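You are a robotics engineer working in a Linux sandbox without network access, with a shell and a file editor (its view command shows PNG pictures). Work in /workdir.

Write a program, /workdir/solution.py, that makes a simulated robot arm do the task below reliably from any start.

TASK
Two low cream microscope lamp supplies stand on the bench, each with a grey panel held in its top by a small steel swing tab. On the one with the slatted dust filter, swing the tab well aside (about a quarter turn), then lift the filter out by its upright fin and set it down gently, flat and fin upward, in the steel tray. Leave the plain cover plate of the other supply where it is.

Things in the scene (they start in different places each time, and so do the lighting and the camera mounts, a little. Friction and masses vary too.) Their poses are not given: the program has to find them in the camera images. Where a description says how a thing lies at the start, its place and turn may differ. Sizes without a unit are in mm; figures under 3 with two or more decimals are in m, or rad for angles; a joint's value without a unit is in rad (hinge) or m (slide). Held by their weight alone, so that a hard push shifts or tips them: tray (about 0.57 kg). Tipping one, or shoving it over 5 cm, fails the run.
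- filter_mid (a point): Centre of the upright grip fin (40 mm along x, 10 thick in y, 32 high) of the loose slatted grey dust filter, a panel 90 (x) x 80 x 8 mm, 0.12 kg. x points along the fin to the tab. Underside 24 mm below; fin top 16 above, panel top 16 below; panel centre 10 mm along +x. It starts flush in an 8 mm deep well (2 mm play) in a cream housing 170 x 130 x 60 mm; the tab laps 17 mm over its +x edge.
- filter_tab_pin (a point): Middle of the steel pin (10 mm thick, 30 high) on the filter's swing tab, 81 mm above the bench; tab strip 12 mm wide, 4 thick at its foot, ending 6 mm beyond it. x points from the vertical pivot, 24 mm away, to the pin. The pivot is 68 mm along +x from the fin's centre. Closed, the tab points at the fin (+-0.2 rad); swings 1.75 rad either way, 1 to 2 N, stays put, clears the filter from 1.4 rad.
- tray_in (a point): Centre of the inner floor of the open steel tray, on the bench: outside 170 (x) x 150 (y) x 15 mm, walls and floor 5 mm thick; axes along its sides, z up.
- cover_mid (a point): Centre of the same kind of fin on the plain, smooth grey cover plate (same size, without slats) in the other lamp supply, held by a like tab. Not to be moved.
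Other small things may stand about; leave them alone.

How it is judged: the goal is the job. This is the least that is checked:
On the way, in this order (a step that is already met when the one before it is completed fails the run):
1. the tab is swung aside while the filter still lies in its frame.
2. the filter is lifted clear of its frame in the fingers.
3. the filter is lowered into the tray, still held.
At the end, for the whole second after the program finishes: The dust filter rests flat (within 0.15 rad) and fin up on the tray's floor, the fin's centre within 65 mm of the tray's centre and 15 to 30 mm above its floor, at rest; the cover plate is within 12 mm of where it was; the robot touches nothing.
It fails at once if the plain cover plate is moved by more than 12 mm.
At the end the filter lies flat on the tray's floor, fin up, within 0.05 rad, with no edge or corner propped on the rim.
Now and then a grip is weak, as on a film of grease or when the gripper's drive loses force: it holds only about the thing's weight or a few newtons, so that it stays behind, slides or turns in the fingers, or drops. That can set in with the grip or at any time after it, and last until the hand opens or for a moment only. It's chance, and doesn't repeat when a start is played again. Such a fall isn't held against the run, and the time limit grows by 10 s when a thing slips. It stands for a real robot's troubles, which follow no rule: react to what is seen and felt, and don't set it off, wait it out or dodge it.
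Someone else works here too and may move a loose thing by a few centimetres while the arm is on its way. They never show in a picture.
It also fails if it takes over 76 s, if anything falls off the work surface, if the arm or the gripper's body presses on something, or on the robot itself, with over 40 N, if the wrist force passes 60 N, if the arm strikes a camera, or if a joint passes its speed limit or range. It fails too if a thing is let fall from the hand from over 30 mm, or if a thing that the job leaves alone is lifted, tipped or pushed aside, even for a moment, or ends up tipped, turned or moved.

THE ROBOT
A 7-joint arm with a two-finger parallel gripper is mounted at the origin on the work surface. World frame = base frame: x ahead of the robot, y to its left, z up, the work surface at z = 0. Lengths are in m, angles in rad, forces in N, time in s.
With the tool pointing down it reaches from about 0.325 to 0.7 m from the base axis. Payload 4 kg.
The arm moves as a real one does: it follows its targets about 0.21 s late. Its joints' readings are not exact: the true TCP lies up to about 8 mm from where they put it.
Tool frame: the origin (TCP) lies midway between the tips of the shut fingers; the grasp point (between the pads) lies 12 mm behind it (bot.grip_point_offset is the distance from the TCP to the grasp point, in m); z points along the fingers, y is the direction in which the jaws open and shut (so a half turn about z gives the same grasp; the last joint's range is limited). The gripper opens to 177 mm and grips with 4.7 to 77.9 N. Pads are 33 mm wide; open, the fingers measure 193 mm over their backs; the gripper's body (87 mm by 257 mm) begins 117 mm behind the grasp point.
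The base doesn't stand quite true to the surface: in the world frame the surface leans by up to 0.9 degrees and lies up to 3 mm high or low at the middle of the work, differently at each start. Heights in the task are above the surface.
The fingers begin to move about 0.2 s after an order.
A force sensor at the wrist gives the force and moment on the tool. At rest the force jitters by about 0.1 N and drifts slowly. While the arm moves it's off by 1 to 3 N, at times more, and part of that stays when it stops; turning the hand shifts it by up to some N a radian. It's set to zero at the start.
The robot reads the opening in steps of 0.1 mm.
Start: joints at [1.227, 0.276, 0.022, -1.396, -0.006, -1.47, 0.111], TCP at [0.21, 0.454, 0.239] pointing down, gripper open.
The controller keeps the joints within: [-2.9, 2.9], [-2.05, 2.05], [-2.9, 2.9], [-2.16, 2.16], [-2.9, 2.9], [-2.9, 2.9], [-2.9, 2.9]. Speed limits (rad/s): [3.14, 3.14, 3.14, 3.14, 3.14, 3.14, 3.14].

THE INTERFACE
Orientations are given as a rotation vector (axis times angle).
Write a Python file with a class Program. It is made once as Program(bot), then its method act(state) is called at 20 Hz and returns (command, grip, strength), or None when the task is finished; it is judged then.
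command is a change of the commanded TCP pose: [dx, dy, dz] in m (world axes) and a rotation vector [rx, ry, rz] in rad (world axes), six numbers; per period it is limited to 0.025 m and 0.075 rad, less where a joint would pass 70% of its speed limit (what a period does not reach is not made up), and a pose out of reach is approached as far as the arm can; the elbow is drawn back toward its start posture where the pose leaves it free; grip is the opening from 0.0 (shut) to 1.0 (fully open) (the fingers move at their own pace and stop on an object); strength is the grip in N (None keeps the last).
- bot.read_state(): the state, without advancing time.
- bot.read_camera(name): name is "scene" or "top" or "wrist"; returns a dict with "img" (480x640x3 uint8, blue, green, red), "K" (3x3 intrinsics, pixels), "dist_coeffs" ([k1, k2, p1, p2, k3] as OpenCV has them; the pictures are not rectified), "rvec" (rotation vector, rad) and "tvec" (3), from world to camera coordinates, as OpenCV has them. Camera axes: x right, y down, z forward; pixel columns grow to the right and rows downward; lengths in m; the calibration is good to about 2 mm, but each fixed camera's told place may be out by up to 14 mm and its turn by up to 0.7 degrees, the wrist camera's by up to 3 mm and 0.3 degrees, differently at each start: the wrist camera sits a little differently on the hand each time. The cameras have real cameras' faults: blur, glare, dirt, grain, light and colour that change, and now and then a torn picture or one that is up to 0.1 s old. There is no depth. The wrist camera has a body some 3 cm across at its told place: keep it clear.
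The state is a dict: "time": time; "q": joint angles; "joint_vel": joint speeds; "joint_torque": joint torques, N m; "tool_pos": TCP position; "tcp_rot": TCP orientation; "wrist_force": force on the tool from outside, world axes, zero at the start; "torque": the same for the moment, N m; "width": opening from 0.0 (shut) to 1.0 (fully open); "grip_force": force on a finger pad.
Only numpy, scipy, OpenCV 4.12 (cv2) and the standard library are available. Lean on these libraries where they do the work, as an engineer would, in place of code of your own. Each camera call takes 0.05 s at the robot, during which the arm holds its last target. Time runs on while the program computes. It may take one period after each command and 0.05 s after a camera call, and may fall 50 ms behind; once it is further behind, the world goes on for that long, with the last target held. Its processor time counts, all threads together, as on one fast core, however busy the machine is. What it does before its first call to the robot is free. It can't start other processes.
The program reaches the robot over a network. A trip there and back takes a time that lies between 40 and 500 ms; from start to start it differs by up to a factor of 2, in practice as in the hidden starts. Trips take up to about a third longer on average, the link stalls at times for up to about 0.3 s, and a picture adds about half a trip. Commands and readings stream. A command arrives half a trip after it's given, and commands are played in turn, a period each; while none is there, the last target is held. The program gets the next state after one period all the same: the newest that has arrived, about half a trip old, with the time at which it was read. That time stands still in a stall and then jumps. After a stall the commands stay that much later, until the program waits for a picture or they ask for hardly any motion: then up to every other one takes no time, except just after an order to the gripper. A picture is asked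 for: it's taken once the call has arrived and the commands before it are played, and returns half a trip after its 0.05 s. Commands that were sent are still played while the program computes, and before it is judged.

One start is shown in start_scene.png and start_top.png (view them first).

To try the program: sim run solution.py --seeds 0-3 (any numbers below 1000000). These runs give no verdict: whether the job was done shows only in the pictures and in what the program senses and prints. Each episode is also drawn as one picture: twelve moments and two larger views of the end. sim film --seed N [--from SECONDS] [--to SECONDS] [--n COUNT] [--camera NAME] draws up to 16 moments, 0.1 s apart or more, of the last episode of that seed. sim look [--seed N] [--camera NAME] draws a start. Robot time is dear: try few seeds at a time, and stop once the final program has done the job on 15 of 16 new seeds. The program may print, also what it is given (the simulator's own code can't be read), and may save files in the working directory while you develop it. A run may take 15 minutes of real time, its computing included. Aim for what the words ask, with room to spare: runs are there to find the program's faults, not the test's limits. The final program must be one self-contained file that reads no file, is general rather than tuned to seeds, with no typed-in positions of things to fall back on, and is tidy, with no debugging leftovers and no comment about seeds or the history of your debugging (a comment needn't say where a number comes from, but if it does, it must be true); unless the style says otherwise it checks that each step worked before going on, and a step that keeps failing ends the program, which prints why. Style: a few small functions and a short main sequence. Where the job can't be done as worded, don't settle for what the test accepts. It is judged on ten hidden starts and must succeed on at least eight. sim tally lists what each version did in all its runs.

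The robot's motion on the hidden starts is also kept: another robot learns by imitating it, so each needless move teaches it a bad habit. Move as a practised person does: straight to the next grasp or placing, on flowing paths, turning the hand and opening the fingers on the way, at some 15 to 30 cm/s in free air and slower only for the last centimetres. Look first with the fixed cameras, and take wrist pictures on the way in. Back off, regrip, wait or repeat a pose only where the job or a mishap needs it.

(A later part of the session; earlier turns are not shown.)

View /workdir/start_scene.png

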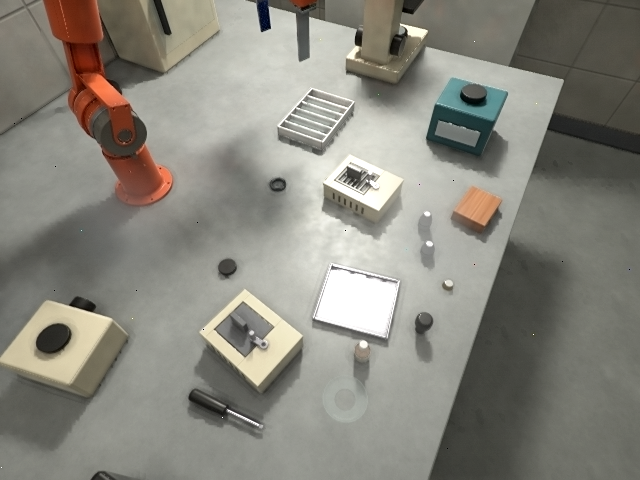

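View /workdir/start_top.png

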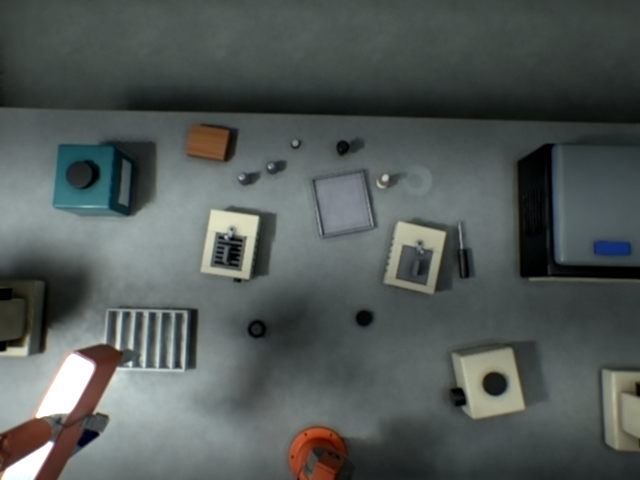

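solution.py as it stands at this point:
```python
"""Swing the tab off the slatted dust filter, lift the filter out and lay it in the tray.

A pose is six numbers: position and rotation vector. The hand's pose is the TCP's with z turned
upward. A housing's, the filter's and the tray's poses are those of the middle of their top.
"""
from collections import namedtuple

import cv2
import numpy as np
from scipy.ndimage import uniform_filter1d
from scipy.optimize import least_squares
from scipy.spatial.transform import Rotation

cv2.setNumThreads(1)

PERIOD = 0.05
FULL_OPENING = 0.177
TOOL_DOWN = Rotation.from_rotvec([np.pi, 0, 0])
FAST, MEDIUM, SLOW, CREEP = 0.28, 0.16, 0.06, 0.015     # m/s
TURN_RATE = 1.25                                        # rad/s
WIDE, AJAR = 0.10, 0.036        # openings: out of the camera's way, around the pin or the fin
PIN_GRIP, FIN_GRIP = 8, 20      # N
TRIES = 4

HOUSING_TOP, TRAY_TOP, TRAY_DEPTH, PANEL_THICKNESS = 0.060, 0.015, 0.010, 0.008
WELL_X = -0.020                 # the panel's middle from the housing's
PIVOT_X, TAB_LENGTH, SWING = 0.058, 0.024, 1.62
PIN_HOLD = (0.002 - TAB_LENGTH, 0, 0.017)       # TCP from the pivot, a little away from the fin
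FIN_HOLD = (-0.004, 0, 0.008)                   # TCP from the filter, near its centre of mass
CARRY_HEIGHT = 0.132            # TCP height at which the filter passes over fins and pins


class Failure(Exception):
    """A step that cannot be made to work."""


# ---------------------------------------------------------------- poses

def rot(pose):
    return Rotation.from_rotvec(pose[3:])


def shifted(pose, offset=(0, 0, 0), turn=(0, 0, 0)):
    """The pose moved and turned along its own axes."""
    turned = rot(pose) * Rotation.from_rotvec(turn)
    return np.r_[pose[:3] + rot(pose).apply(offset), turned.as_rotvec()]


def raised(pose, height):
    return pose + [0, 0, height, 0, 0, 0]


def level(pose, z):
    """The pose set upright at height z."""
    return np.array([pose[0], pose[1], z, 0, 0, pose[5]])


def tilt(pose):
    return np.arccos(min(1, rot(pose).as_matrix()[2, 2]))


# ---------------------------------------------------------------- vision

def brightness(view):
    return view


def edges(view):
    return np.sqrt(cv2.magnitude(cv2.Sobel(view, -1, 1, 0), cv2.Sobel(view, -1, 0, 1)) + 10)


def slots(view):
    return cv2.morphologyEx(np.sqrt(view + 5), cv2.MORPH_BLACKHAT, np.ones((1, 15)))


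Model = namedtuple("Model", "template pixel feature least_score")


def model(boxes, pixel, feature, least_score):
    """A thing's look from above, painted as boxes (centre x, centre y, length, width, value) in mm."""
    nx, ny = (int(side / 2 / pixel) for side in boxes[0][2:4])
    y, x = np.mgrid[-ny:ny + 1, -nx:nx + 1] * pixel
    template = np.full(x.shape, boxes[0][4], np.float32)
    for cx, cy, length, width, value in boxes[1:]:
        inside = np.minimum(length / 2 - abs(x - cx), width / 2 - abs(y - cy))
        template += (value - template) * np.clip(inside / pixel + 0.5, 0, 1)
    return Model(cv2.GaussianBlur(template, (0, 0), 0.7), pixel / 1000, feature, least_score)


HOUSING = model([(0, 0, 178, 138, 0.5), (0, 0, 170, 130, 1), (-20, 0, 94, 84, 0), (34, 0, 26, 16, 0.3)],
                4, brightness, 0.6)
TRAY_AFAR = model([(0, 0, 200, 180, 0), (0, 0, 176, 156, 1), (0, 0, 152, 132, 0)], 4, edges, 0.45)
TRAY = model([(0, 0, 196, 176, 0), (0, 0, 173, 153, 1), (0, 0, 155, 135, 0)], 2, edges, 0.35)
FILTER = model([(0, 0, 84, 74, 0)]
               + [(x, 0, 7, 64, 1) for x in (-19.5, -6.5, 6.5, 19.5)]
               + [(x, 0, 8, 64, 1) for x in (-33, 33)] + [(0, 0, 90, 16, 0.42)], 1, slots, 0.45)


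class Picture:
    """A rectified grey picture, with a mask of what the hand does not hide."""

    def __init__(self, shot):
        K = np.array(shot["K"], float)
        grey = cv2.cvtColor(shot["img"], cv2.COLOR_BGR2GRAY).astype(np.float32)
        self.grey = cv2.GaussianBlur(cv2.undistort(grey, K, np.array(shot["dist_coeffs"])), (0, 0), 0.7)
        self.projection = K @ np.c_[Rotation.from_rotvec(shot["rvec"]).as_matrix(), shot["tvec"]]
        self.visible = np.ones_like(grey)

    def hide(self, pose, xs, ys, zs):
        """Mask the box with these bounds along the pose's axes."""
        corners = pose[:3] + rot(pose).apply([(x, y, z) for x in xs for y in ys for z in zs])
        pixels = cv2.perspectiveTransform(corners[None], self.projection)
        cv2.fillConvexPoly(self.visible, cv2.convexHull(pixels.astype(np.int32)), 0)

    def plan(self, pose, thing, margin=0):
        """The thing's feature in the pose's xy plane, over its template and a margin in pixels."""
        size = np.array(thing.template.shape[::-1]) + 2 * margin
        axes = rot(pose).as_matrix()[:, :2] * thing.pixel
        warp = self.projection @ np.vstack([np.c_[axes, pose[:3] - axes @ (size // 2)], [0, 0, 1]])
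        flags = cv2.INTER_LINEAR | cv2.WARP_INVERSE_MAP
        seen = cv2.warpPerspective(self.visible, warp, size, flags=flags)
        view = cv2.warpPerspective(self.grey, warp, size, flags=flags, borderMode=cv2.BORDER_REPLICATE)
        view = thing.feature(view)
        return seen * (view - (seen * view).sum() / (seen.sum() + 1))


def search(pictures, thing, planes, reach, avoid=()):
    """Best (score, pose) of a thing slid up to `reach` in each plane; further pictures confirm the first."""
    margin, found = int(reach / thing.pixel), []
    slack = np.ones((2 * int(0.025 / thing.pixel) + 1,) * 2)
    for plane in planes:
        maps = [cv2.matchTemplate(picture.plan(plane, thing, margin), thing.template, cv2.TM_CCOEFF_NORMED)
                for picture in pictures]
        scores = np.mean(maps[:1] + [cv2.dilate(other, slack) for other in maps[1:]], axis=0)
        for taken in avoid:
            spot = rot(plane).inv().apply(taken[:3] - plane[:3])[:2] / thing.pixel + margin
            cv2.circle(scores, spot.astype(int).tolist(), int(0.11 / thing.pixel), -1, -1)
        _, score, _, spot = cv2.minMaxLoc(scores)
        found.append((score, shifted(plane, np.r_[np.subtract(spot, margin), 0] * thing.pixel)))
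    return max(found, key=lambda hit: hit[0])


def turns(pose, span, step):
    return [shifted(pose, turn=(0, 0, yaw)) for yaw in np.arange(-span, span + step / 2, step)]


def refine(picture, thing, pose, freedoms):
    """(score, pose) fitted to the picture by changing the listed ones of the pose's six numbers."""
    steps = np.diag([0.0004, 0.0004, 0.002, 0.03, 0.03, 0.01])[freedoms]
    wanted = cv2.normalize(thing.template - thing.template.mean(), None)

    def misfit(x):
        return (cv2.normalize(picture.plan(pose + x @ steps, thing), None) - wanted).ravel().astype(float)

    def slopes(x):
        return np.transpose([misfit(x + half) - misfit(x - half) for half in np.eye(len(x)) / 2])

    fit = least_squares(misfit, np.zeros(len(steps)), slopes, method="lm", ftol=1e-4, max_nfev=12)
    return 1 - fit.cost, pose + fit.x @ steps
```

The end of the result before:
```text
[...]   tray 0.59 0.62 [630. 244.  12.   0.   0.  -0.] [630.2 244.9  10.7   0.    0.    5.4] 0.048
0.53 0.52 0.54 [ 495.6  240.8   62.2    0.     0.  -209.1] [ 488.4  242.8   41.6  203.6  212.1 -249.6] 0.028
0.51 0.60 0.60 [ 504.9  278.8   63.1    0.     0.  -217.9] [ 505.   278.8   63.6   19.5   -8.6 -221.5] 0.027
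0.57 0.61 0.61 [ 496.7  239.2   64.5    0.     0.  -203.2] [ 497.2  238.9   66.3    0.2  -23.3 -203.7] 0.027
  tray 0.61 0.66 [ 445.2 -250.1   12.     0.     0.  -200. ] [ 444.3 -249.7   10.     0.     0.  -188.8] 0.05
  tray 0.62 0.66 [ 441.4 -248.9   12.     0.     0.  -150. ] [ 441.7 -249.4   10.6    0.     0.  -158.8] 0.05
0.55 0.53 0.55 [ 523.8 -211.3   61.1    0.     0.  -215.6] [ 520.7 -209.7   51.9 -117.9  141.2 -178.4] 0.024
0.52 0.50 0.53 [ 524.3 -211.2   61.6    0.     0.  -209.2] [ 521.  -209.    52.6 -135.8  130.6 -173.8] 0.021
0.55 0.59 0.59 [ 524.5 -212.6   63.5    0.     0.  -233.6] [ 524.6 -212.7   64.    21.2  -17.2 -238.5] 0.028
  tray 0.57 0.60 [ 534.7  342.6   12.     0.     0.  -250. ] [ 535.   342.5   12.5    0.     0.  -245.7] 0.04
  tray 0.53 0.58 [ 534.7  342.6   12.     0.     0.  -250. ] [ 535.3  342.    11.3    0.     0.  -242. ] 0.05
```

```bash
cd /workdir; python3 - <<'E'
s=open('solution.py').read()
s=s.replace("WIDE, AJAR = 0.10,","WIDE, AJAR = 0.12,")
s=s.replace('''"""The thing's feature in the pose's xy plane, over its template and a margin in pixels."""''','''"""(feature, visibility) in the pose's xy plane, over the thing's template and a margin in pixels."""''')
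s=s.replace("(seen.sum() + 1))\n","(seen.sum() + 1)), seen\n")
s=s.replace("picture.plan(plane, thing, margin), thing","picture.plan(plane, thing, margin)[0], thing")
s=s.replace("""    wanted = cv2.normalize(thing.template - thing.template.mean(), None)
""","""    wanted = thing.template - thing.template.mean()
""")
s=s.replace("""        return (cv2.normalize(picture.plan(pose + x @ steps, thing), None) - wanted).ravel().astype(float)
""","""        view, seen = picture.plan(pose + x @ steps, thing)
        return (cv2.normalize(view, None) - cv2.normalize(wanted * seen, None)).ravel().astype(float)
""")
s+='''

def locate(picture, thing, planes, reach, freedoms=(0, 1, 2, 5)):
    """A thing's pose in a wrist picture, or None if it is not there."""
    _, pose = search([picture], thing, planes, reach)
    score, pose = refine(picture, thing, pose, list(freedoms))
    return pose if score > thing.least_score else None


def survey(pictures):
    """Rough poses of the filter and the tray from the fixed cameras."""
    found = []
    for thing, top in (HOUSING, HOUSING_TOP), (HOUSING, HOUSING_TOP), (TRAY_AFAR, TRAY_TOP):
        mid_reach = np.array([0.5, 0, top, 0, 0, 0])
        score, pose = search(pictures, thing, turns(mid_reach, 0.7, 0.1), 0.42, avoid=found)
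        if score < thing.least_score:
            return None
        found.append(pose)

    def slattedness(panel):
        return pictures[0].plan(panel, FILTER)[0].std()

    return max((shifted(housing, (WELL_X, 0, 0)) for housing in found[:2]), key=slattedness), found[2]


def insist(look, complaint):
    """What look() finds, with fresh pictures if it finds nothing at first."""
    for _ in range(TRIES):
        found = look()
        if found is not None:
            return found
    raise Failure(complaint)


# ---------------------------------------------------------------- motion

class Arm:
    """The robot. Its moves are generators that yield one command a period."""

    def __init__(self, bot):
        self.bot = bot
        self.sense(bot.read_state())
        self.target, self.opening, self.strength = self.pose, WIDE, PIN_GRIP

    def sense(self, state):
        hand = Rotation.from_rotvec(state["tcp_rot"]) * TOOL_DOWN
        self.pose = np.r_[state["tool_pos"], hand.as_rotvec()]
        self.gap = state["width"] * FULL_OPENING
        self.force = np.array(state["wrist_force"])
        self.squeeze = state["grip_force"]

    def holding(self):
        return 0.006 < self.gap < 0.015

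    def picture(self):
        picture = Picture(self.bot.read_camera("wrist"))
        self.sense(self.bot.read_state())
        for side in (-1, 1):
            finger = side * (self.gap / 2 + np.array([-0.003, 0.012]))
            picture.hide(self.pose, (-0.02, 0.02), finger, (0, 0.14))
        picture.hide(self.pose, (-0.04, 0.02), (-0.13, 0.13), (0.129,))
        return picture

    def step(self, pose):
        change = np.r_[pose[:3] - self.target[:3], (rot(pose) * rot(self.target).inv()).as_rotvec()]
        self.target = pose
        return change, self.opening / FULL_OPENING, self.strength

    def move(self, *legs, stop=lambda: False):
        """Flow through legs of (pose, speed), rounding the corners. False if stop() cut the move short."""
        poses, times = [self.target], [0]
        for pose, speed in legs:
            length, angle = np.linalg.norm((pose - poses[-1]).reshape(2, 3), axis=1)
            times.append(times[-1] + max(length / speed, angle / TURN_RATE))
            poses.append(pose)
        ticks = np.arange(-2, np.ceil(times[-1] / PERIOD) + 4) * PERIOD
        path = np.transpose([np.interp(ticks, times, axis) for axis in np.transpose(poses)])
        for pose in uniform_filter1d(path, 7, axis=0, mode="nearest"):
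            if stop():
                return False
            yield self.step(pose)
        return True

    def wait(self, done, seconds):
        """Hold still until done(). False if the time runs out."""
        for _ in range(round(seconds / PERIOD)):
            if done():
                return True
            yield self.step(self.target)
        return done()

    def arrive(self, within):
        return self.wait(lambda: np.linalg.norm(self.pose[:3] - self.target[:3]) < within, 0.8)

    def grip(self, strength):
        """Shut the fingers. True if they hold something as thick as the pin or the fin."""
        self.opening, self.strength = 0, strength
        yield from self.wait(lambda: self.gap < 0.012 and self.squeeze > strength / 2, 1.5)
        self.target = self.pose         # at rest: take out the offset between commands and readings
        return self.holding()

    def release(self, opening):
        self.opening = opening
        if not (yield from self.wait(lambda: self.gap > 0.013, 2)):
            raise Failure("the fingers do not open")

    def pushed(self, limit):
        """A test for whether the vertical force has changed by more than limit from now."""
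        rest = self.force[2]
        return lambda: abs(self.force[2] - rest) > limit


# ---------------------------------------------------------------- the job

def swing_tab(arm, seat):
    """Take the pin and turn it about the pivot. True if it is still in the fingers at the end."""
    pivot = shifted(seat, (PIVOT_X, 0, 0))
    arc = [shifted(shifted(pivot, turn=(0, 0, angle)), PIN_HOLD) for angle in np.linspace(0, SWING, 17)]
    arm.opening = AJAR
    yield from arm.move((raised(arc[0], 0.035), MEDIUM), (arc[0], SLOW))
    swung = yield from arm.grip(PIN_GRIP)
    if swung:
        yield from arm.move(*[(pose, SLOW) for pose in arc[1:]])
        swung = yield from arm.wait(lambda: arm.holding() and arm.pose[5] > arc[-1][5] - 0.15, 1)
    yield from arm.release(AJAR)
    return swung


def job(arm):
    seat, tray = insist(lambda: survey([Picture(arm.bot.read_camera(name)) for name in ("top", "scene")]),
                        "the fixed cameras do not show two lamp supplies and a tray")
    yield from arm.move((shifted(seat, (0.03, 0, 0.10)), FAST))
    seat = insist(lambda: locate(arm.picture(), FILTER, turns(seat, 0.14, 0.07), 0.045),
                  "the wrist camera does not show the slatted filter")
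    print("swung", (yield from swing_tab(arm, seat)))
    hold = shifted(seat, FIN_HOLD)
    clear = seat[2] + 0.052
    yield from arm.move((level(arm.target, clear), MEDIUM), (level(hold, clear), MEDIUM), (hold, SLOW))
    print("grip", (yield from arm.grip(FIN_GRIP)))
    yield from arm.move((raised(arm.target, 0.012), SLOW), (level(arm.target, CARRY_HEIGHT), MEDIUM),
                        (level(tray, CARRY_HEIGHT), FAST), (level(tray, 0.09), MEDIUM))
    tray = insist(lambda: locate(arm.picture(), TRAY, turns(tray, 0.4, 0.08), 0.08), "no tray")
    rest = raised(shifted(tray, FIN_HOLD), PANEL_THICKNESS - TRAY_DEPTH)
    yield from arm.move((raised(rest, 0.03), MEDIUM), (raised(rest, 0.008), SLOW))
    print("free", (yield from arm.move((raised(rest, -0.015), CREEP), stop=arm.pushed(3))), rest, arm.pose)
    yield arm.step(raised(arm.target, arm.pose[2] - arm.target[2]))
    yield from arm.release(WIDE)
    yield from arm.move((raised(arm.target, 0.08), MEDIUM))
    p = arm.picture()
    print(locate(p, FILTER, turns(tray, 0.14, 0.07), 0.045), locate(p, TRAY, turns(tray, 0.14, 0.07), 0.045))


class Program:
    def __init__(self, bot):
        self.arm = Arm(bot)
        self.steps = job(self.arm)

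    def act(self, state):
        self.arm.sense(state)
        try:
            return next(self.steps, None)
        except Failure as why:
            print("Giving up:", why)
            return None
'''
open('solution.py','w').write(s)
E
cat > tail.py <<'E'

# ---- development logging only
import pickle
np.set_printoptions(precision=4,suppress=True,linewidth=200)
_P=Program; _refine=refine; _L=dict(log=[],shots=[],fits=[])
def refine(p,t,pose,f):
    r=_refine(p,t,pose,f); n='filter' if t is FILTER else 'tray'
    print(f"  t={_L['log'][-1][0]['time']:.1f} {n} {r[0]:.2f}",(r[1]*1e3).round(1)); _L['fits'].append((len(_L['shots'])-1,n,r)); return r
class _B:
    def __init__(s,b): s.b=b
    def read_state(s): return s.b.read_state()
    def read_camera(s,n):
        c=s.b.read_camera(n); _L['shots'].append((n,c,s.b.read_state())); return c
class Program(_P):
    def __init__(s,bot): super().__init__(_B(bot))
    def hook(s,st,r): return r
    def act(s,st):
        r=super().act(st)
        _L['log'].append((st,s.arm.target.copy(),s.arm.opening))
        if r is None:
            s.arm.bot.read_camera('top');s.arm.bot.read_camera('scene')
            k='%05d'%(abs(_L['shots'][0][1]['tvec'][1])*1e7%1e5); print('log',k)
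            pickle.dump(_L,open(f'/workdir/d/r{k}.pkl','wb')); return r
        return s.hook(st,r)
E
cat > go.sh <<'E'
cat solution.py tail.py $2 > dbg.py; sim run dbg.py --seeds $1
E
cat > lg.py <<'E'
import pickle,sys,numpy as np
from solution import *
np.set_printoptions(precision=1,suppress=True,linewidth=200,floatmode='fixed')
L=pickle.load(open(f'd/r{sys.argv[1]}.pkl','rb'));a,b,n=map(float,sys.argv[2:5])
for st,t,o in L['log'][::int(n)]:
  if a<=st['time']<=b:
    r=(Rotation.from_rotvec(st['tcp_rot'])*TOOL_DOWN).as_rotvec()
    print(f"{st['time']:.2f}",st['tool_pos']*1e3,'e',(st['tool_pos']-t[:3])*1e3,f'yaw {r[2]:.2f}/{t[5]:.2f} F',st['wrist_force'],f"w {st['width']*177:.1f}/{o*1e3:.0f} g {st['grip_force']:.1f}")
E
sh go.sh 0-1
```

```text
seed 0: ran (20.23 s, 0.27 s of it while the program computed)
  peaks (forces smoothed over 0.04 s; joint_speed as a share of its limit): {'wrist_N': 23.06, 'joint_speed': 0.38}
  printed:
      t=3.8 filter 0.87 [ 524.6 -211.7   64.9    0.     0.  -233.3]
    swung True
    grip True
      t=14.4 tray 0.34 [ 534.   340.    14.     0.     0.  -220.6]
      t=14.4 tray 0.37 [ 533.6  340.1   12.4    0.     0.  -225.5]
    free False [ 0.5297  0.341   0.0184  0.      0.     -0.2255] [ 0.53    0.341   0.0324  0.0003 -0.0018 -0.2261]
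      t=17.8 filter 0.83 [ 533.   340.2   21.9    0.     0.  -217.4]
      t=17.8 tray 0.42 [ 532.1  342.4   13.2    0.     0.  -228.5]
    [ 0.533   0.3402  0.0219  0.      0.     -0.2174] [ 0.5321  0.3424  0.0132  0.      0.     -0.2285]
    log 61227
seed 1: ran (17.1 s, 0.2 s of it while the program computed)
  peaks (forces smoothed over 0.04 s; joint_speed as a share of its limit): {'wrist_N': 15.83, 'joint_speed': 0.42}
  printed:
      t=2.8 filter 0.91 [504.7   0.5  64.1   0.    0.  229.4]
    swung True
    grip True
      t=12.0 tray 0.42 [630.  244.7  11.9   0.    0.    4. ]
    free False [0.626  0.2447 0.0179 0.     0.     0.004 ] [ 0.6262  0.2457  0.0238  0.0018 -0.0015  0.0048]
      t=15.1 filter 0.89 [630.3 247.8  13.    0.    0.    7. ]
      t=15.1 tray 0.45 [630.1 244.4  11.2   0.    0.    7. ]
    [0.6303 0.2478 0.013  0.     0.     0.007 ] [0.6301 0.2444 0.0112 0.     0.     0.007 ]
    log 03700
seed 0 drawn, picture: /workdir/pics/film_21_0.png
seed 1 drawn, picture: /workdir/pics/film_21_1.png
2 run
```

```bash
cd /workdir; python3 lg.py 61227 3.3 18 2; cat > sh.py <<'E'
import pickle,sys,cv2,numpy as np
rows=[]
for k in sys.argv[1:]:
    L=pickle.load(open(f'd/r{k}.pkl','rb'));im=[c['img'][:400] for n,c,_ in L['shots'] if n=='wrist']+[L['shots'][-1][1]['img'][60:460]]
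    rows+=im
while len(rows)%3: rows.append(rows[0]*0)
cv2.imwrite('m.png',np.vstack([np.hstack(rows[i:i+3]) for i in range(0,len(rows),3)]))
E
python3 sh.py 61227 03700
```

View /workdir/m.png

View /workdir/pics/film_21_0.png

```text
3.37 [470.8 -52.2 182.8] e [-56.2 110.8  15.9] yaw 0.14/-0.08 F [ 3.6 -4.0 -0.3] w 120.0/120 g 0.0
3.46 [482.3 -75.6 180.5] e [-57.5 112.1  16.4] yaw 0.09/-0.13 F [ 3.7 -2.8  0.2] w 120.0/120 g 0.0
3.55 [494.0 -98.2 178.1] e [-55.7 108.7  16.1] yaw 0.05/-0.17 F [ 4.1 -4.1 -1.2] w 120.0/120 g 0.0
3.67 [ 508.9 -127.1  175.0] e [-47.1  91.9  14.4] yaw -0.01/-0.19 F [ 3.1 -3.6 -0.4] w 120.0/120 g 0.0
3.76 [ 520.7 -149.8  172.6] e [-38.0  74.3  12.6] yaw -0.05/-0.20 F [ 4.4 -4.0  0.8] w 120.0/120 g 0.0
4.19 [ 557.0 -223.2  163.7] e [-1.8  0.6  7.2] yaw -0.20/-0.20 F [ 4.3 -5.5 -0.1] w 120.0/36 g 0.0
4.28 [ 559.0 -225.0  163.2] e [ 0.1 -2.0 14.6] yaw -0.20/-0.21 F [ 4.1 -4.7 -0.3] w 120.0/36 g 0.0
4.37 [ 560.1 -225.5  162.9] e [ 0.9 -3.6 26.4] yaw -0.20/-0.22 F [ 3.6 -4.6 -0.7] w 120.0/36 g 0.0
4.49 [ 560.7 -225.1  162.2] e [ 1.3 -4.3 38.7] yaw -0.20/-0.23 F [ 3.9 -4.4 -0.2] w 120.0/36 g 0.0
4.60 [ 561.8 -223.8  159.9] e [ 2.2 -3.6 46.5] yaw -0.20/-0.23 F [ 4.2 -4.5  0.5] w 111.9/36 g 0.0
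4.69 [ 562.4 -222.9  153.4] e [ 2.8 -3.0 47.3] yaw -0.21/-0.23 F [ 3.7 -5.2  0.7] w 95.2/36 g 0.0
4.80 [ 562.1 -223.0  142.0] e [ 2.5 -3.0 41.9] yaw -0.22/-0.23 F [ 3.6 -5.0 -0.3] w 73.8/36 g 0.0
4.89 [ 562.0 -222.5  131.4] e [ 2.3 -2.5 37.2] yaw -0.22/-0.23 F [ 4.1 -4.7  0.1] w 55.5/36 g 0.0
4.98 [ 561.9 -222.2  121.8] e [ 2.3 -2.2 33.3] yaw -0.23/-0.23 F [ 4.6 -5.0  0.2] w 39.9/36 g 0.0
5.10 [ 561.9 -222.0  112.1] e [ 2.3 -2.1 27.5] yaw -0.23/-0.23 F [ 3.1 -4.6 -0.8] w 36.3/36 g 0.0
5.17 [ 561.9 -222.0  106.9] e [ 2.3 -2.1 24.5] yaw -0.24/-0.23 F [ 3.5 -5.7 -0.4] w 36.1/36 g 0.0
5.28 [ 562.0 -222.1  100.5] e [ 2.4 -2.1 18.6] yaw -0.24/-0.23 F [ 4.3 -5.0 -0.3] w 36.1/36 g 0.0
5.39 [ 562.0 -222.0   94.5] e [ 2.3 -2.1 12.6] yaw -0.24/-0.23 F [ 3.8 -4.3 -0.4] w 36.1/0 g 0.0
5.50 [ 561.9 -222.0   89.7] e [ 2.3 -2.0  7.8] yaw -0.24/-0.23 F [ 3.6 -5.0 -0.4] w 36.1/0 g 0.0
5.60 [ 561.9 -222.0   86.7] e [ 2.3 -2.0  4.8] yaw -0.24/-0.23 F [ 3.7 -4.6  0.1] w 36.1/0 g 0.0
5.69 [ 561.8 -221.9   84.8] e [ 2.2 -2.0  2.9] yaw -0.24/-0.23 F [ 4.0 -4.9  0.1] w 36.1/0 g 0.0
5.80 [ 561.6 -221.9   83.0] e [ 2.0 -1.9  1.2] yaw -0.24/-0.23 F [ 4.0 -4.6 -0.1] w 31.6/0 g 0.0
5.90 [ 561.1 -221.3   81.8] e [ 1.5 -1.3 -0.0] yaw -0.24/-0.23 F [ 1.4 -2.3  2.8] w 14.3/0 g 0.9
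5.99 [ 561.1 -220.6   81.8] e [0.4 0.4 0.0] yaw -0.24/-0.21 F [ 3.7 -3.2 -1.4] w 9.7/0 g 7.3
6.10 [ 561.1 -220.6   81.9] e [1.0 1.6 0.1] yaw -0.24/-0.15 F [ 3.8 -3.2 -4.5] w 9.7/0 g 8.0
6.19 [ 561.1 -220.7   82.0] e [1.6 3.5 0.1] yaw -0.24/-0.05 F [ 4.0 -3.4 -7.1] w 9.7/0 g 8.0
6.26 [ 561.1 -220.7   82.0] e [1.9 6.1 0.1] yaw -0.24/0.08 F [ 4.1 -3.4 -8.7] w 9.7/0 g 8.0
6.38 [ 561.1 -221.0   82.1] e [1.5 8.5 0.2] yaw -0.22/0.20 F [  4.7  -3.3 -11.6] w 9.7/0 g 8.0
6.49 [ 560.9 -222.0   82.1] e [ 0.5 10.1  0.3] yaw -0.17/0.33 F [  4.1  -2.8 -13.1] w 9.7/0 g 8.0
6.59 [ 560.7 -223.5   82.1] e [-0.7 11.1  0.3] yaw -0.10/0.45 F [  4.4  -2.7 -13.2] w 9.7/0 g 8.0
6.70 [ 560.5 -225.9   82.1] e [-2.3 11.0  0.3] yaw 0.01/0.58 F [  5.8  -1.9 -12.3] w 9.7/0 g 8.0
6.78 [ 560.6 -228.0   82.1] e [-3.8 11.1  0.3] yaw 0.11/0.70 F [  3.8  -1.9 -12.9] w 9.7/0 g 8.0
6.90 [ 561.0 -231.1   82.1] e [-5.3 10.0  0.2] yaw 0.25/0.83 F [  3.4  -1.0 -11.1] w 9.7/0 g 8.0
6.99 [ 561.7 -233.6   82.1] e [-6.7  9.2  0.2] yaw 0.36/0.95 F [  3.1  -0.4 -11.4] w 9.7/0 g 8.0
7.10 [ 562.7 -236.2   82.0] e [-8.0  8.1  0.1] yaw 0.50/1.08 F [ 3.5  0.6 -8.5] w 9.7/0 g 8.0
7.17 [ 563.7 -238.0   81.9] e [-9.5  7.4  0.0] yaw 0.59/1.20 F [ 2.5  1.1 -6.4] w 9.7/0 g 8.0
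7.29 [ 565.6 -240.5   82.1] e [-9.6  5.7  0.2] yaw 0.74/1.30 F [  1.6   0.1 -11.9] w 9.7/0 g 8.0
7.38 [ 566.9 -241.9   82.4] e [-9.6  4.7  0.5] yaw 0.84/1.36 F [  2.2   0.9 -15.0] w 9.7/0 g 7.9
7.49 [ 567.9 -243.0   83.5] e [-9.1  3.7  1.6] yaw 0.99/1.39 F [  0.4   1.9 -14.0] w 9.7/0 g 8.0
7.59 [ 569.9 -244.6   83.6] e [-7.1  2.1  1.7] yaw 1.11/1.39 F [ -0.1   1.3 -15.3] w 9.7/0 g 8.0
7.70 [ 572.0 -245.9   83.6] e [-5.0  0.8  1.7] yaw 1.22/1.39 F [ -0.7   1.6 -15.7] w 9.7/0 g 8.0
7.80 [ 573.5 -246.6   83.6] e [-3.5  0.1  1.7] yaw 1.30/1.39 F [ -0.9   1.5 -15.1] w 9.7/36 g 8.0
7.88 [ 574.2 -246.9   83.6] e [-2.8 -0.2  1.7] yaw 1.33/1.39 F [ -1.0   1.5 -14.9] w 9.7/36 g 8.0
7.99 [ 574.9 -247.2   83.6] e [-2.1 -0.5  1.8] yaw 1.36/1.39 F [ -2.4   1.4 -16.0] w 9.7/36 g 8.0
8.08 [ 575.6 -247.5   83.7] e [-1.4 -0.8  1.8] yaw 1.38/1.39 F [ -2.6   3.3 -16.0] w 9.7/36 g 8.0
8.19 [ 577.9 -249.5   86.0] e [ 0.9 -2.8  4.1] yaw 1.39/1.39 F [-2.5  1.6 -0.3] w 12.9/36 g 0.5
8.30 [ 580.9 -251.9   88.1] e [ 3.8 -5.2  2.8] yaw 1.38/1.39 F [-1.1  0.0 -0.2] w 30.4/36 g 0.0
8.38 [ 579.3 -250.9   87.8] e [ 2.3 -4.2 -5.5] yaw 1.38/1.39 F [-1.8 -0.3 -0.7] w 34.8/36 g 0.0
8.50 [ 579.0 -248.9   86.3] e [  2.7  -2.7 -17.0] yaw 1.39/1.37 F [-0.8  0.5 -0.1] w 35.9/36 g 0.0
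8.58 [ 578.6 -248.5   85.7] e [  4.2  -3.5 -26.4] yaw 1.39/1.31 F [-1.2  0.3 -0.6] w 35.9/36 g 0.0
8.70 [ 578.1 -248.2   87.5] e [  7.0  -5.2 -28.9] yaw 1.39/1.22 F [-1.3 -0.1 -0.1] w 35.9/36 g 0.0
8.76 [ 577.8 -248.0   89.3] e [ 10.8  -7.7 -27.5] yaw 1.38/1.10 F [-0.5  0.4 -0.4] w 36.1/36 g 0.0
8.89 [ 576.8 -247.5   97.9] e [ 14.2 -10.0 -18.9] yaw 1.37/0.97 F [-1.5 -0.5 -0.5] w 36.1/36 g 0.0
9.00 [ 575.8 -246.8  107.7] e [ 17.5 -12.1  -9.2] yaw 1.32/0.85 F [-1.1 -0.6  0.9] w 36.1/36 g 0.0
9.09 [ 573.6 -245.4  113.1] e [ 19.6 -13.4  -3.8] yaw 1.25/0.72 F [-1.3 -0.4  0.2] w 36.1/36 g 0.0
9.17 [ 572.6 -244.2  116.7] e [ 23.0 -15.1  -0.2] yaw 1.18/0.60 F [ 0.2 -0.3  0.2] w 36.1/36 g 0.0
9.29 [ 568.7 -241.3  119.1] e [ 23.4 -14.9   2.2] yaw 1.04/0.47 F [ 1.0 -0.3 -0.8] w 36.1/36 g 0.0
9.38 [ 564.9 -238.9  119.5] e [ 24.0 -15.2   2.6] yaw 0.94/0.35 F [ 0.7 -0.4  0.2] w 36.1/36 g 0.0
9.45 [ 561.5 -236.7  119.7] e [ 24.9 -15.8   2.8] yaw 0.85/0.22 F [ 1.5 -0.4  0.7] w 36.1/36 g 0.0
9.60 [ 554.6 -232.3  119.9] e [ 22.4 -14.3   3.0] yaw 0.66/0.10 F [ 3.3 -1.8  1.1] w 36.1/36 g 0.0
9.69 [ 550.4 -229.7  120.0] e [ 22.5 -14.4   3.1] yaw 0.54/-0.03 F [ 3.0 -1.5 -0.2] w 36.1/36 g 0.0
9.78 [ 546.7 -227.4  120.0] e [ 22.4 -14.4   4.2] yaw 0.44/-0.13 F [ 3.0 -1.6 -0.3] w 36.1/36 g 0.0
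9.89 [ 541.8 -224.2  120.1] e [ 19.9 -12.7   7.0] yaw 0.30/-0.20 F [ 2.3 -2.3 -0.2] w 36.1/36 g 0.0
9.98 [ 537.9 -221.7  120.1] e [ 17.1 -10.9  11.5] yaw 0.19/-0.23 F [ 2.6 -2.0 -0.7] w 36.1/36 g 0.0
10.10 [ 533.0 -218.5  120.1] e [12.3 -7.7 17.3] yaw 0.04/-0.23 F [ 4.4 -3.3  0.2] w 36.1/36 g 0.0
10.20 [ 529.3 -216.0  119.4] e [ 8.6 -5.3 22.6] yaw -0.06/-0.23 F [ 3.3 -3.3 -0.6] w 36.1/36 g 0.0
10.29 [ 526.7 -214.3  117.7] e [ 6.0 -3.6 26.9] yaw -0.14/-0.23 F [ 3.8 -4.3  0.4] w 36.1/36 g 0.0
10.38 [ 525.0 -213.1  114.7] e [ 4.3 -2.4 29.9] yaw -0.19/-0.23 F [ 3.7 -4.4 -0.3] w 36.1/36 g 0.0
10.50 [ 523.9 -212.8  109.9] e [ 3.2 -2.0 30.7] yaw -0.22/-0.23 F [ 4.1 -4.9  0.6] w 36.1/36 g 0.0
10.60 [ 523.1 -212.5  105.4] e [ 2.4 -1.8 29.9] yaw -0.23/-0.23 F [ 4.1 -5.0  0.4] w 36.1/36 g 0.0
10.68 [ 523.1 -211.6  101.0] e [ 2.4 -0.9 27.7] yaw -0.24/-0.23 F [ 4.1 -4.8  0.8] w 36.1/36 g 0.0
10.79 [ 522.6 -211.5   93.1] e [ 1.9 -0.7 20.2] yaw -0.24/-0.23 F [ 3.0 -5.5  0.2] w 36.1/0 g 0.0
10.90 [ 522.1 -211.6   86.3] e [ 1.4 -0.9 13.4] yaw -0.24/-0.23 F [ 4.4 -5.0 -0.4] w 36.1/0 g 0.0
11.00 [ 521.9 -211.8   81.4] e [ 1.2 -1.1  8.5] yaw -0.24/-0.23 F [ 4.1 -4.8 -0.7] w 36.1/0 g 0.0
11.10 [ 521.7 -211.9   78.2] e [ 1.0 -1.2  5.3] yaw -0.24/-0.23 F [ 3.8 -5.3 -0.5] w 36.1/0 g 0.0
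11.20 [ 521.7 -212.0   76.6] e [ 1.0 -1.3  3.7] yaw -0.24/-0.23 F [ 3.6 -4.5 -0.5] w 36.1/0 g 0.0
11.30 [ 521.6 -212.1   75.6] e [ 0.9 -1.3  2.8] yaw -0.24/-0.23 F [ 3.4 -4.9 -0.1] w 25.1/0 g 0.0
11.37 [ 521.6 -212.0   75.1] e [ 0.8 -1.3  2.3] yaw -0.24/-0.23 F [ 3.5 -4.9 -0.1] w 12.7/0 g 0.0
11.50 [ 521.6 -212.1   75.0] e [-0.0 -0.0 -1.4] yaw -0.24/-0.24 F [ 0.6 -2.5 10.5] w 9.9/0 g 20.0
11.59 [ 521.6 -212.1   75.0] e [-0.0 -0.1 -4.4] yaw -0.24/-0.24 F [-0.0 -2.0 12.4] w 9.9/0 g 20.0
11.70 [ 521.6 -212.1   75.0] e [  0.0  -0.1 -11.2] yaw -0.24/-0.24 F [ 0.3 -2.3 11.9] w 9.9/0 g 20.0
11.79 [ 521.6 -212.1   75.0] e [ -0.0  -0.1 -22.2] yaw -0.24/-0.24 F [ 0.7 -2.5 10.7] w 9.9/0 g 20.0
11.90 [ 521.7 -212.1   75.0] e [  0.0  -0.9 -35.6] yaw -0.23/-0.24 F [ 1.8 -3.7  4.6] w 9.9/0 g 20.0
11.98 [ 522.0 -212.0   75.4] e [ -0.1  -8.3 -46.9] yaw -0.23/-0.24 F [ 4.5 -4.5 -1.2] w 9.9/0 g 20.0
12.08 [ 520.1 -211.5   78.8] e [ -2.8 -23.3 -50.6] yaw -0.23/-0.24 F [ 4.2 -4.5 -1.9] w 9.9/0 g 20.0
12.19 [ 520.2 -211.6   89.2] e [ -3.9 -46.9 -42.8] yaw -0.23/-0.24 F [ 4.0 -5.2 -1.3] w 9.9/0 g 20.0
12.30 [ 521.0 -211.2  102.6] e [ -4.5 -74.5 -29.4] yaw -0.24/-0.24 F [ 3.8 -4.7 -1.3] w 9.9/0 g 20.0
12.39 [ 521.0 -209.3  113.7] e [  -6.0 -100.5  -18.3] yaw -0.24/-0.25 F [ 3.3 -4.9 -1.5] w 9.9/0 g 20.0
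12.50 [ 522.1 -197.1  123.7] e [  -6.4 -116.3   -8.3] yaw -0.24/-0.25 F [ 3.4 -4.5 -1.5] w 9.9/0 g 20.0
12.58 [ 524.6 -181.3  129.7] e [  -5.4 -128.4   -2.3] yaw -0.24/-0.25 F [ 4.1 -5.0 -0.3] w 9.9/0 g 20.0
12.68 [ 527.5 -159.9  132.6] e [  -4.0 -135.0    0.6] yaw -0.25/-0.26 F [ 3.5 -5.6 -0.9] w 9.9/0 g 20.0
12.80 [ 528.5 -126.5  133.9] e [  -4.5 -129.5    1.9] yaw -0.25/-0.26 F [ 3.3 -4.5 -0.8] w 9.9/0 g 20.0
12.88 [ 529.0 -103.3  134.2] e [  -5.4 -134.3    2.2] yaw -0.25/-0.26 F [ 3.0 -4.4 -0.7] w 9.9/0 g 20.0
12.98 [530.5 -74.7 134.4] e [  -5.4 -133.7    2.4] yaw -0.25/-0.27 F [ 3.9 -5.8 -0.5] w 9.9/0 g 20.0
13.09 [532.3 -43.4 134.5] e [  -5.1 -130.4    2.5] yaw -0.26/-0.27 F [ 4.5 -4.5 -1.3] w 9.9/0 g 20.0
13.19 [533.7 -15.8 134.5] e [  -5.2 -130.7    2.5] yaw -0.26/-0.27 F [ 4.0 -4.5 -0.5] w 9.9/0 g 20.0
13.30 [535.0  14.4 134.3] e [  -5.4 -128.4    2.3] yaw -0.26/-0.28 F [ 5.1 -4.9 -1.6] w 9.9/0 g 20.0
13.40 [535.3  42.2 135.0] e [  -6.6 -128.7    3.0] yaw -0.27/-0.28 F [ 3.2 -4.8 -0.5] w 9.9/0 g 20.0
13.48 [536.6  65.3 135.5] e [  -6.7 -133.4    3.5] yaw -0.27/-0.28 F [ 2.8 -4.2 -0.8] w 9.9/0 g 20.0
13.60 [538.3  97.9 135.7] e [  -6.5 -128.9    3.7] yaw -0.27/-0.29 F [ 3.7 -4.6 -2.0] w 9.9/0 g 20.0
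13.67 [539.2 116.5 135.8] e [  -7.0 -138.2    3.8] yaw -0.27/-0.29 F [ 4.2 -4.8 -0.8] w 9.9/0 g 20.0
13.78 [540.9 149.0 135.9] e [  -6.8 -133.7    3.9] yaw -0.28/-0.29 F [ 3.7 -5.4 -0.2] w 9.9/0 g 20.0
13.89 [542.5 179.3 135.9] e [  -6.6 -129.6    5.0] yaw -0.28/-0.30 F [ 3.6 -5.5 -1.2] w 9.9/0 g 20.0
13.98 [543.9 204.8 136.0] e [  -6.3 -122.4   10.5] yaw -0.28/-0.30 F [ 3.2 -5.0  0.7] w 9.9/0 g 20.0
14.09 [545.4 235.1 136.1] e [  -5.2 -102.6   20.6] yaw -0.29/-0.30 F [ 2.7 -4.6  0.2] w 9.9/0 g 20.0
14.20 [547.0 265.4 136.2] e [ -3.8 -74.8  32.7] yaw -0.29/-0.30 F [ 3.7 -4.5 -0.8] w 9.9/0 g 20.0
14.28 [548.4 288.0 135.5] e [ -2.4 -52.2  40.8] yaw -0.29/-0.30 F [ 4.2 -4.7 -0.4] w 9.9/0 g 20.0
14.40 [550.3 314.6 131.4] e [ -0.5 -25.6  41.0] yaw -0.30/-0.30 F [ 4.4 -5.3 -0.4] w 9.9/0 g 20.0
14.50 [549.7 328.1 123.1] e [ -0.6 -12.1  34.1] yaw -0.30/-0.30 F [ 3.6 -3.7  0.2] w 9.9/0 g 20.0
15.33 [551.3 339.9  90.6] e [ 3.6 -0.4  6.7] yaw -0.30/-0.29 F [ 3.8 -5.1 -0.8] w 9.9/0 g 20.0
15.43 [551.2 339.9  90.5] e [ 8.1 -0.6 15.8] yaw -0.30/-0.27 F [ 3.8 -5.2 -0.8] w 9.9/0 g 20.0
15.54 [551.0 340.0  90.1] e [14.0 -0.7 27.8] yaw -0.30/-0.25 F [ 3.8 -5.4 -0.6] w 9.9/0 g 20.0
15.64 [549.9 340.1  87.7] e [17.4 -0.8 36.6] yaw -0.30/-0.24 F [ 5.1 -5.2 -0.6] w 9.9/0 g 20.0
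15.74 [547.4 340.1  82.4] e [17.3 -0.9 40.0] yaw -0.29/-0.23 F [ 4.9 -4.9  0.0] w 9.9/0 g 20.0
15.82 [544.4 340.2  76.0] e [14.7 -0.8 40.1] yaw -0.28/-0.23 F [ 4.3 -4.9 -0.5] w 9.9/0 g 20.0
15.93 [538.8 340.5  64.6] e [ 9.2 -0.6 33.6] yaw -0.26/-0.23 F [ 4.5 -4.4 -1.9] w 9.9/0 g 20.0
16.04 [533.9 340.9  53.7] e [ 4.3 -0.2 25.8] yaw -0.24/-0.23 F [ 4.2 -5.3 -1.0] w 9.9/0 g 20.0
16.12 [532.0 341.1  48.0] e [ 2.3  0.1 21.5] yaw -0.23/-0.23 F [ 3.8 -4.6 -1.4] w 9.9/0 g 20.0
16.23 [530.8 341.2  41.3] e [ 1.2  0.2 15.0] yaw -0.23/-0.23 F [ 3.8 -4.7 -1.0] w 9.9/0 g 20.0
16.34 [530.2 341.1  35.0] e [0.6 0.1 9.2] yaw -0.23/-0.23 F [ 4.1 -5.1 -0.9] w 9.9/0 g 20.0
16.40 [530.0 341.0  32.4] e [ 0.4 -0.0  0.0] yaw -0.23/-0.23 F [ 0.9 -4.3 16.4] w 9.9/0 g 20.0
16.53 [530.3 341.1  32.3] e [ 0.7  0.1 -0.1] yaw -0.23/-0.23 F [-0.0 -5.5 17.5] w 9.9/120 g 20.0
16.64 [530.3 341.1  32.3] e [ 0.7  0.1 -0.1] yaw -0.23/-0.23 F [-1.1 -5.8 20.8] w 9.9/120 g 20.0
16.74 [530.3 341.1  32.3] e [ 0.7  0.1 -0.1] yaw -0.23/-0.23 F [-1.4 -6.0 22.3] w 9.9/120 g 20.0
16.83 [530.3 341.1  32.3] e [ 0.7  0.1 -0.1] yaw -0.23/-0.23 F [-0.3 -5.5 21.2] w 9.9/120 g 20.0
16.92 [530.3 341.1  32.3] e [ 0.7  0.1 -0.1] yaw -0.23/-0.23 F [ 2.3 -4.6 15.1] w 9.9/120 g 20.0
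17.03 [530.0 341.2  31.5] e [ 0.4  0.1 -4.3] yaw -0.23/-0.23 F [ 3.9 -4.6  2.5] w 25.3/120 g 0.0
17.14 [529.1 340.5  31.4] e [ -0.5  -0.6 -12.5] yaw -0.23/-0.23 F [ 4.0 -4.4  1.2] w 46.2/120 g 0.0
17.24 [528.8 340.2  31.5] e [ -0.9  -0.8 -24.9] yaw -0.23/-0.23 F [ 3.8 -4.9  0.5] w 66.1/120 g 0.0
17.34 [529.1 340.5  32.0] e [ -0.6  -0.5 -40.4] yaw -0.23/-0.23 F [ 4.0 -4.9 -0.3] w 86.0/120 g 0.0
17.41 [529.1 340.5  32.6] e [ -0.6  -0.5 -55.8] yaw -0.23/-0.23 F [ 4.0 -5.0 -0.5] w 99.3/120 g 0.0
17.53 [528.5 340.3  36.3] e [ -1.1  -0.8 -64.6] yaw -0.23/-0.23 F [ 3.9 -4.3 -2.3] w 117.8/120 g 0.0
17.63 [529.1 340.3  46.0] e [ -0.6  -0.7 -62.9] yaw -0.23/-0.23 F [ 4.1 -3.8 -1.3] w 119.8/120 g 0.0
17.70 [529.6 340.3  55.0] e [ -0.1  -0.7 -57.4] yaw -0.23/-0.23 F [ 2.9 -4.5 -0.5] w 119.9/120 g 0.0
17.83 [530.5 340.1  75.2] e [  0.8  -0.9 -37.2] yaw -0.23/-0.23 F [ 4.4 -4.4  0.2] w 120.0/120 g 0.0
```

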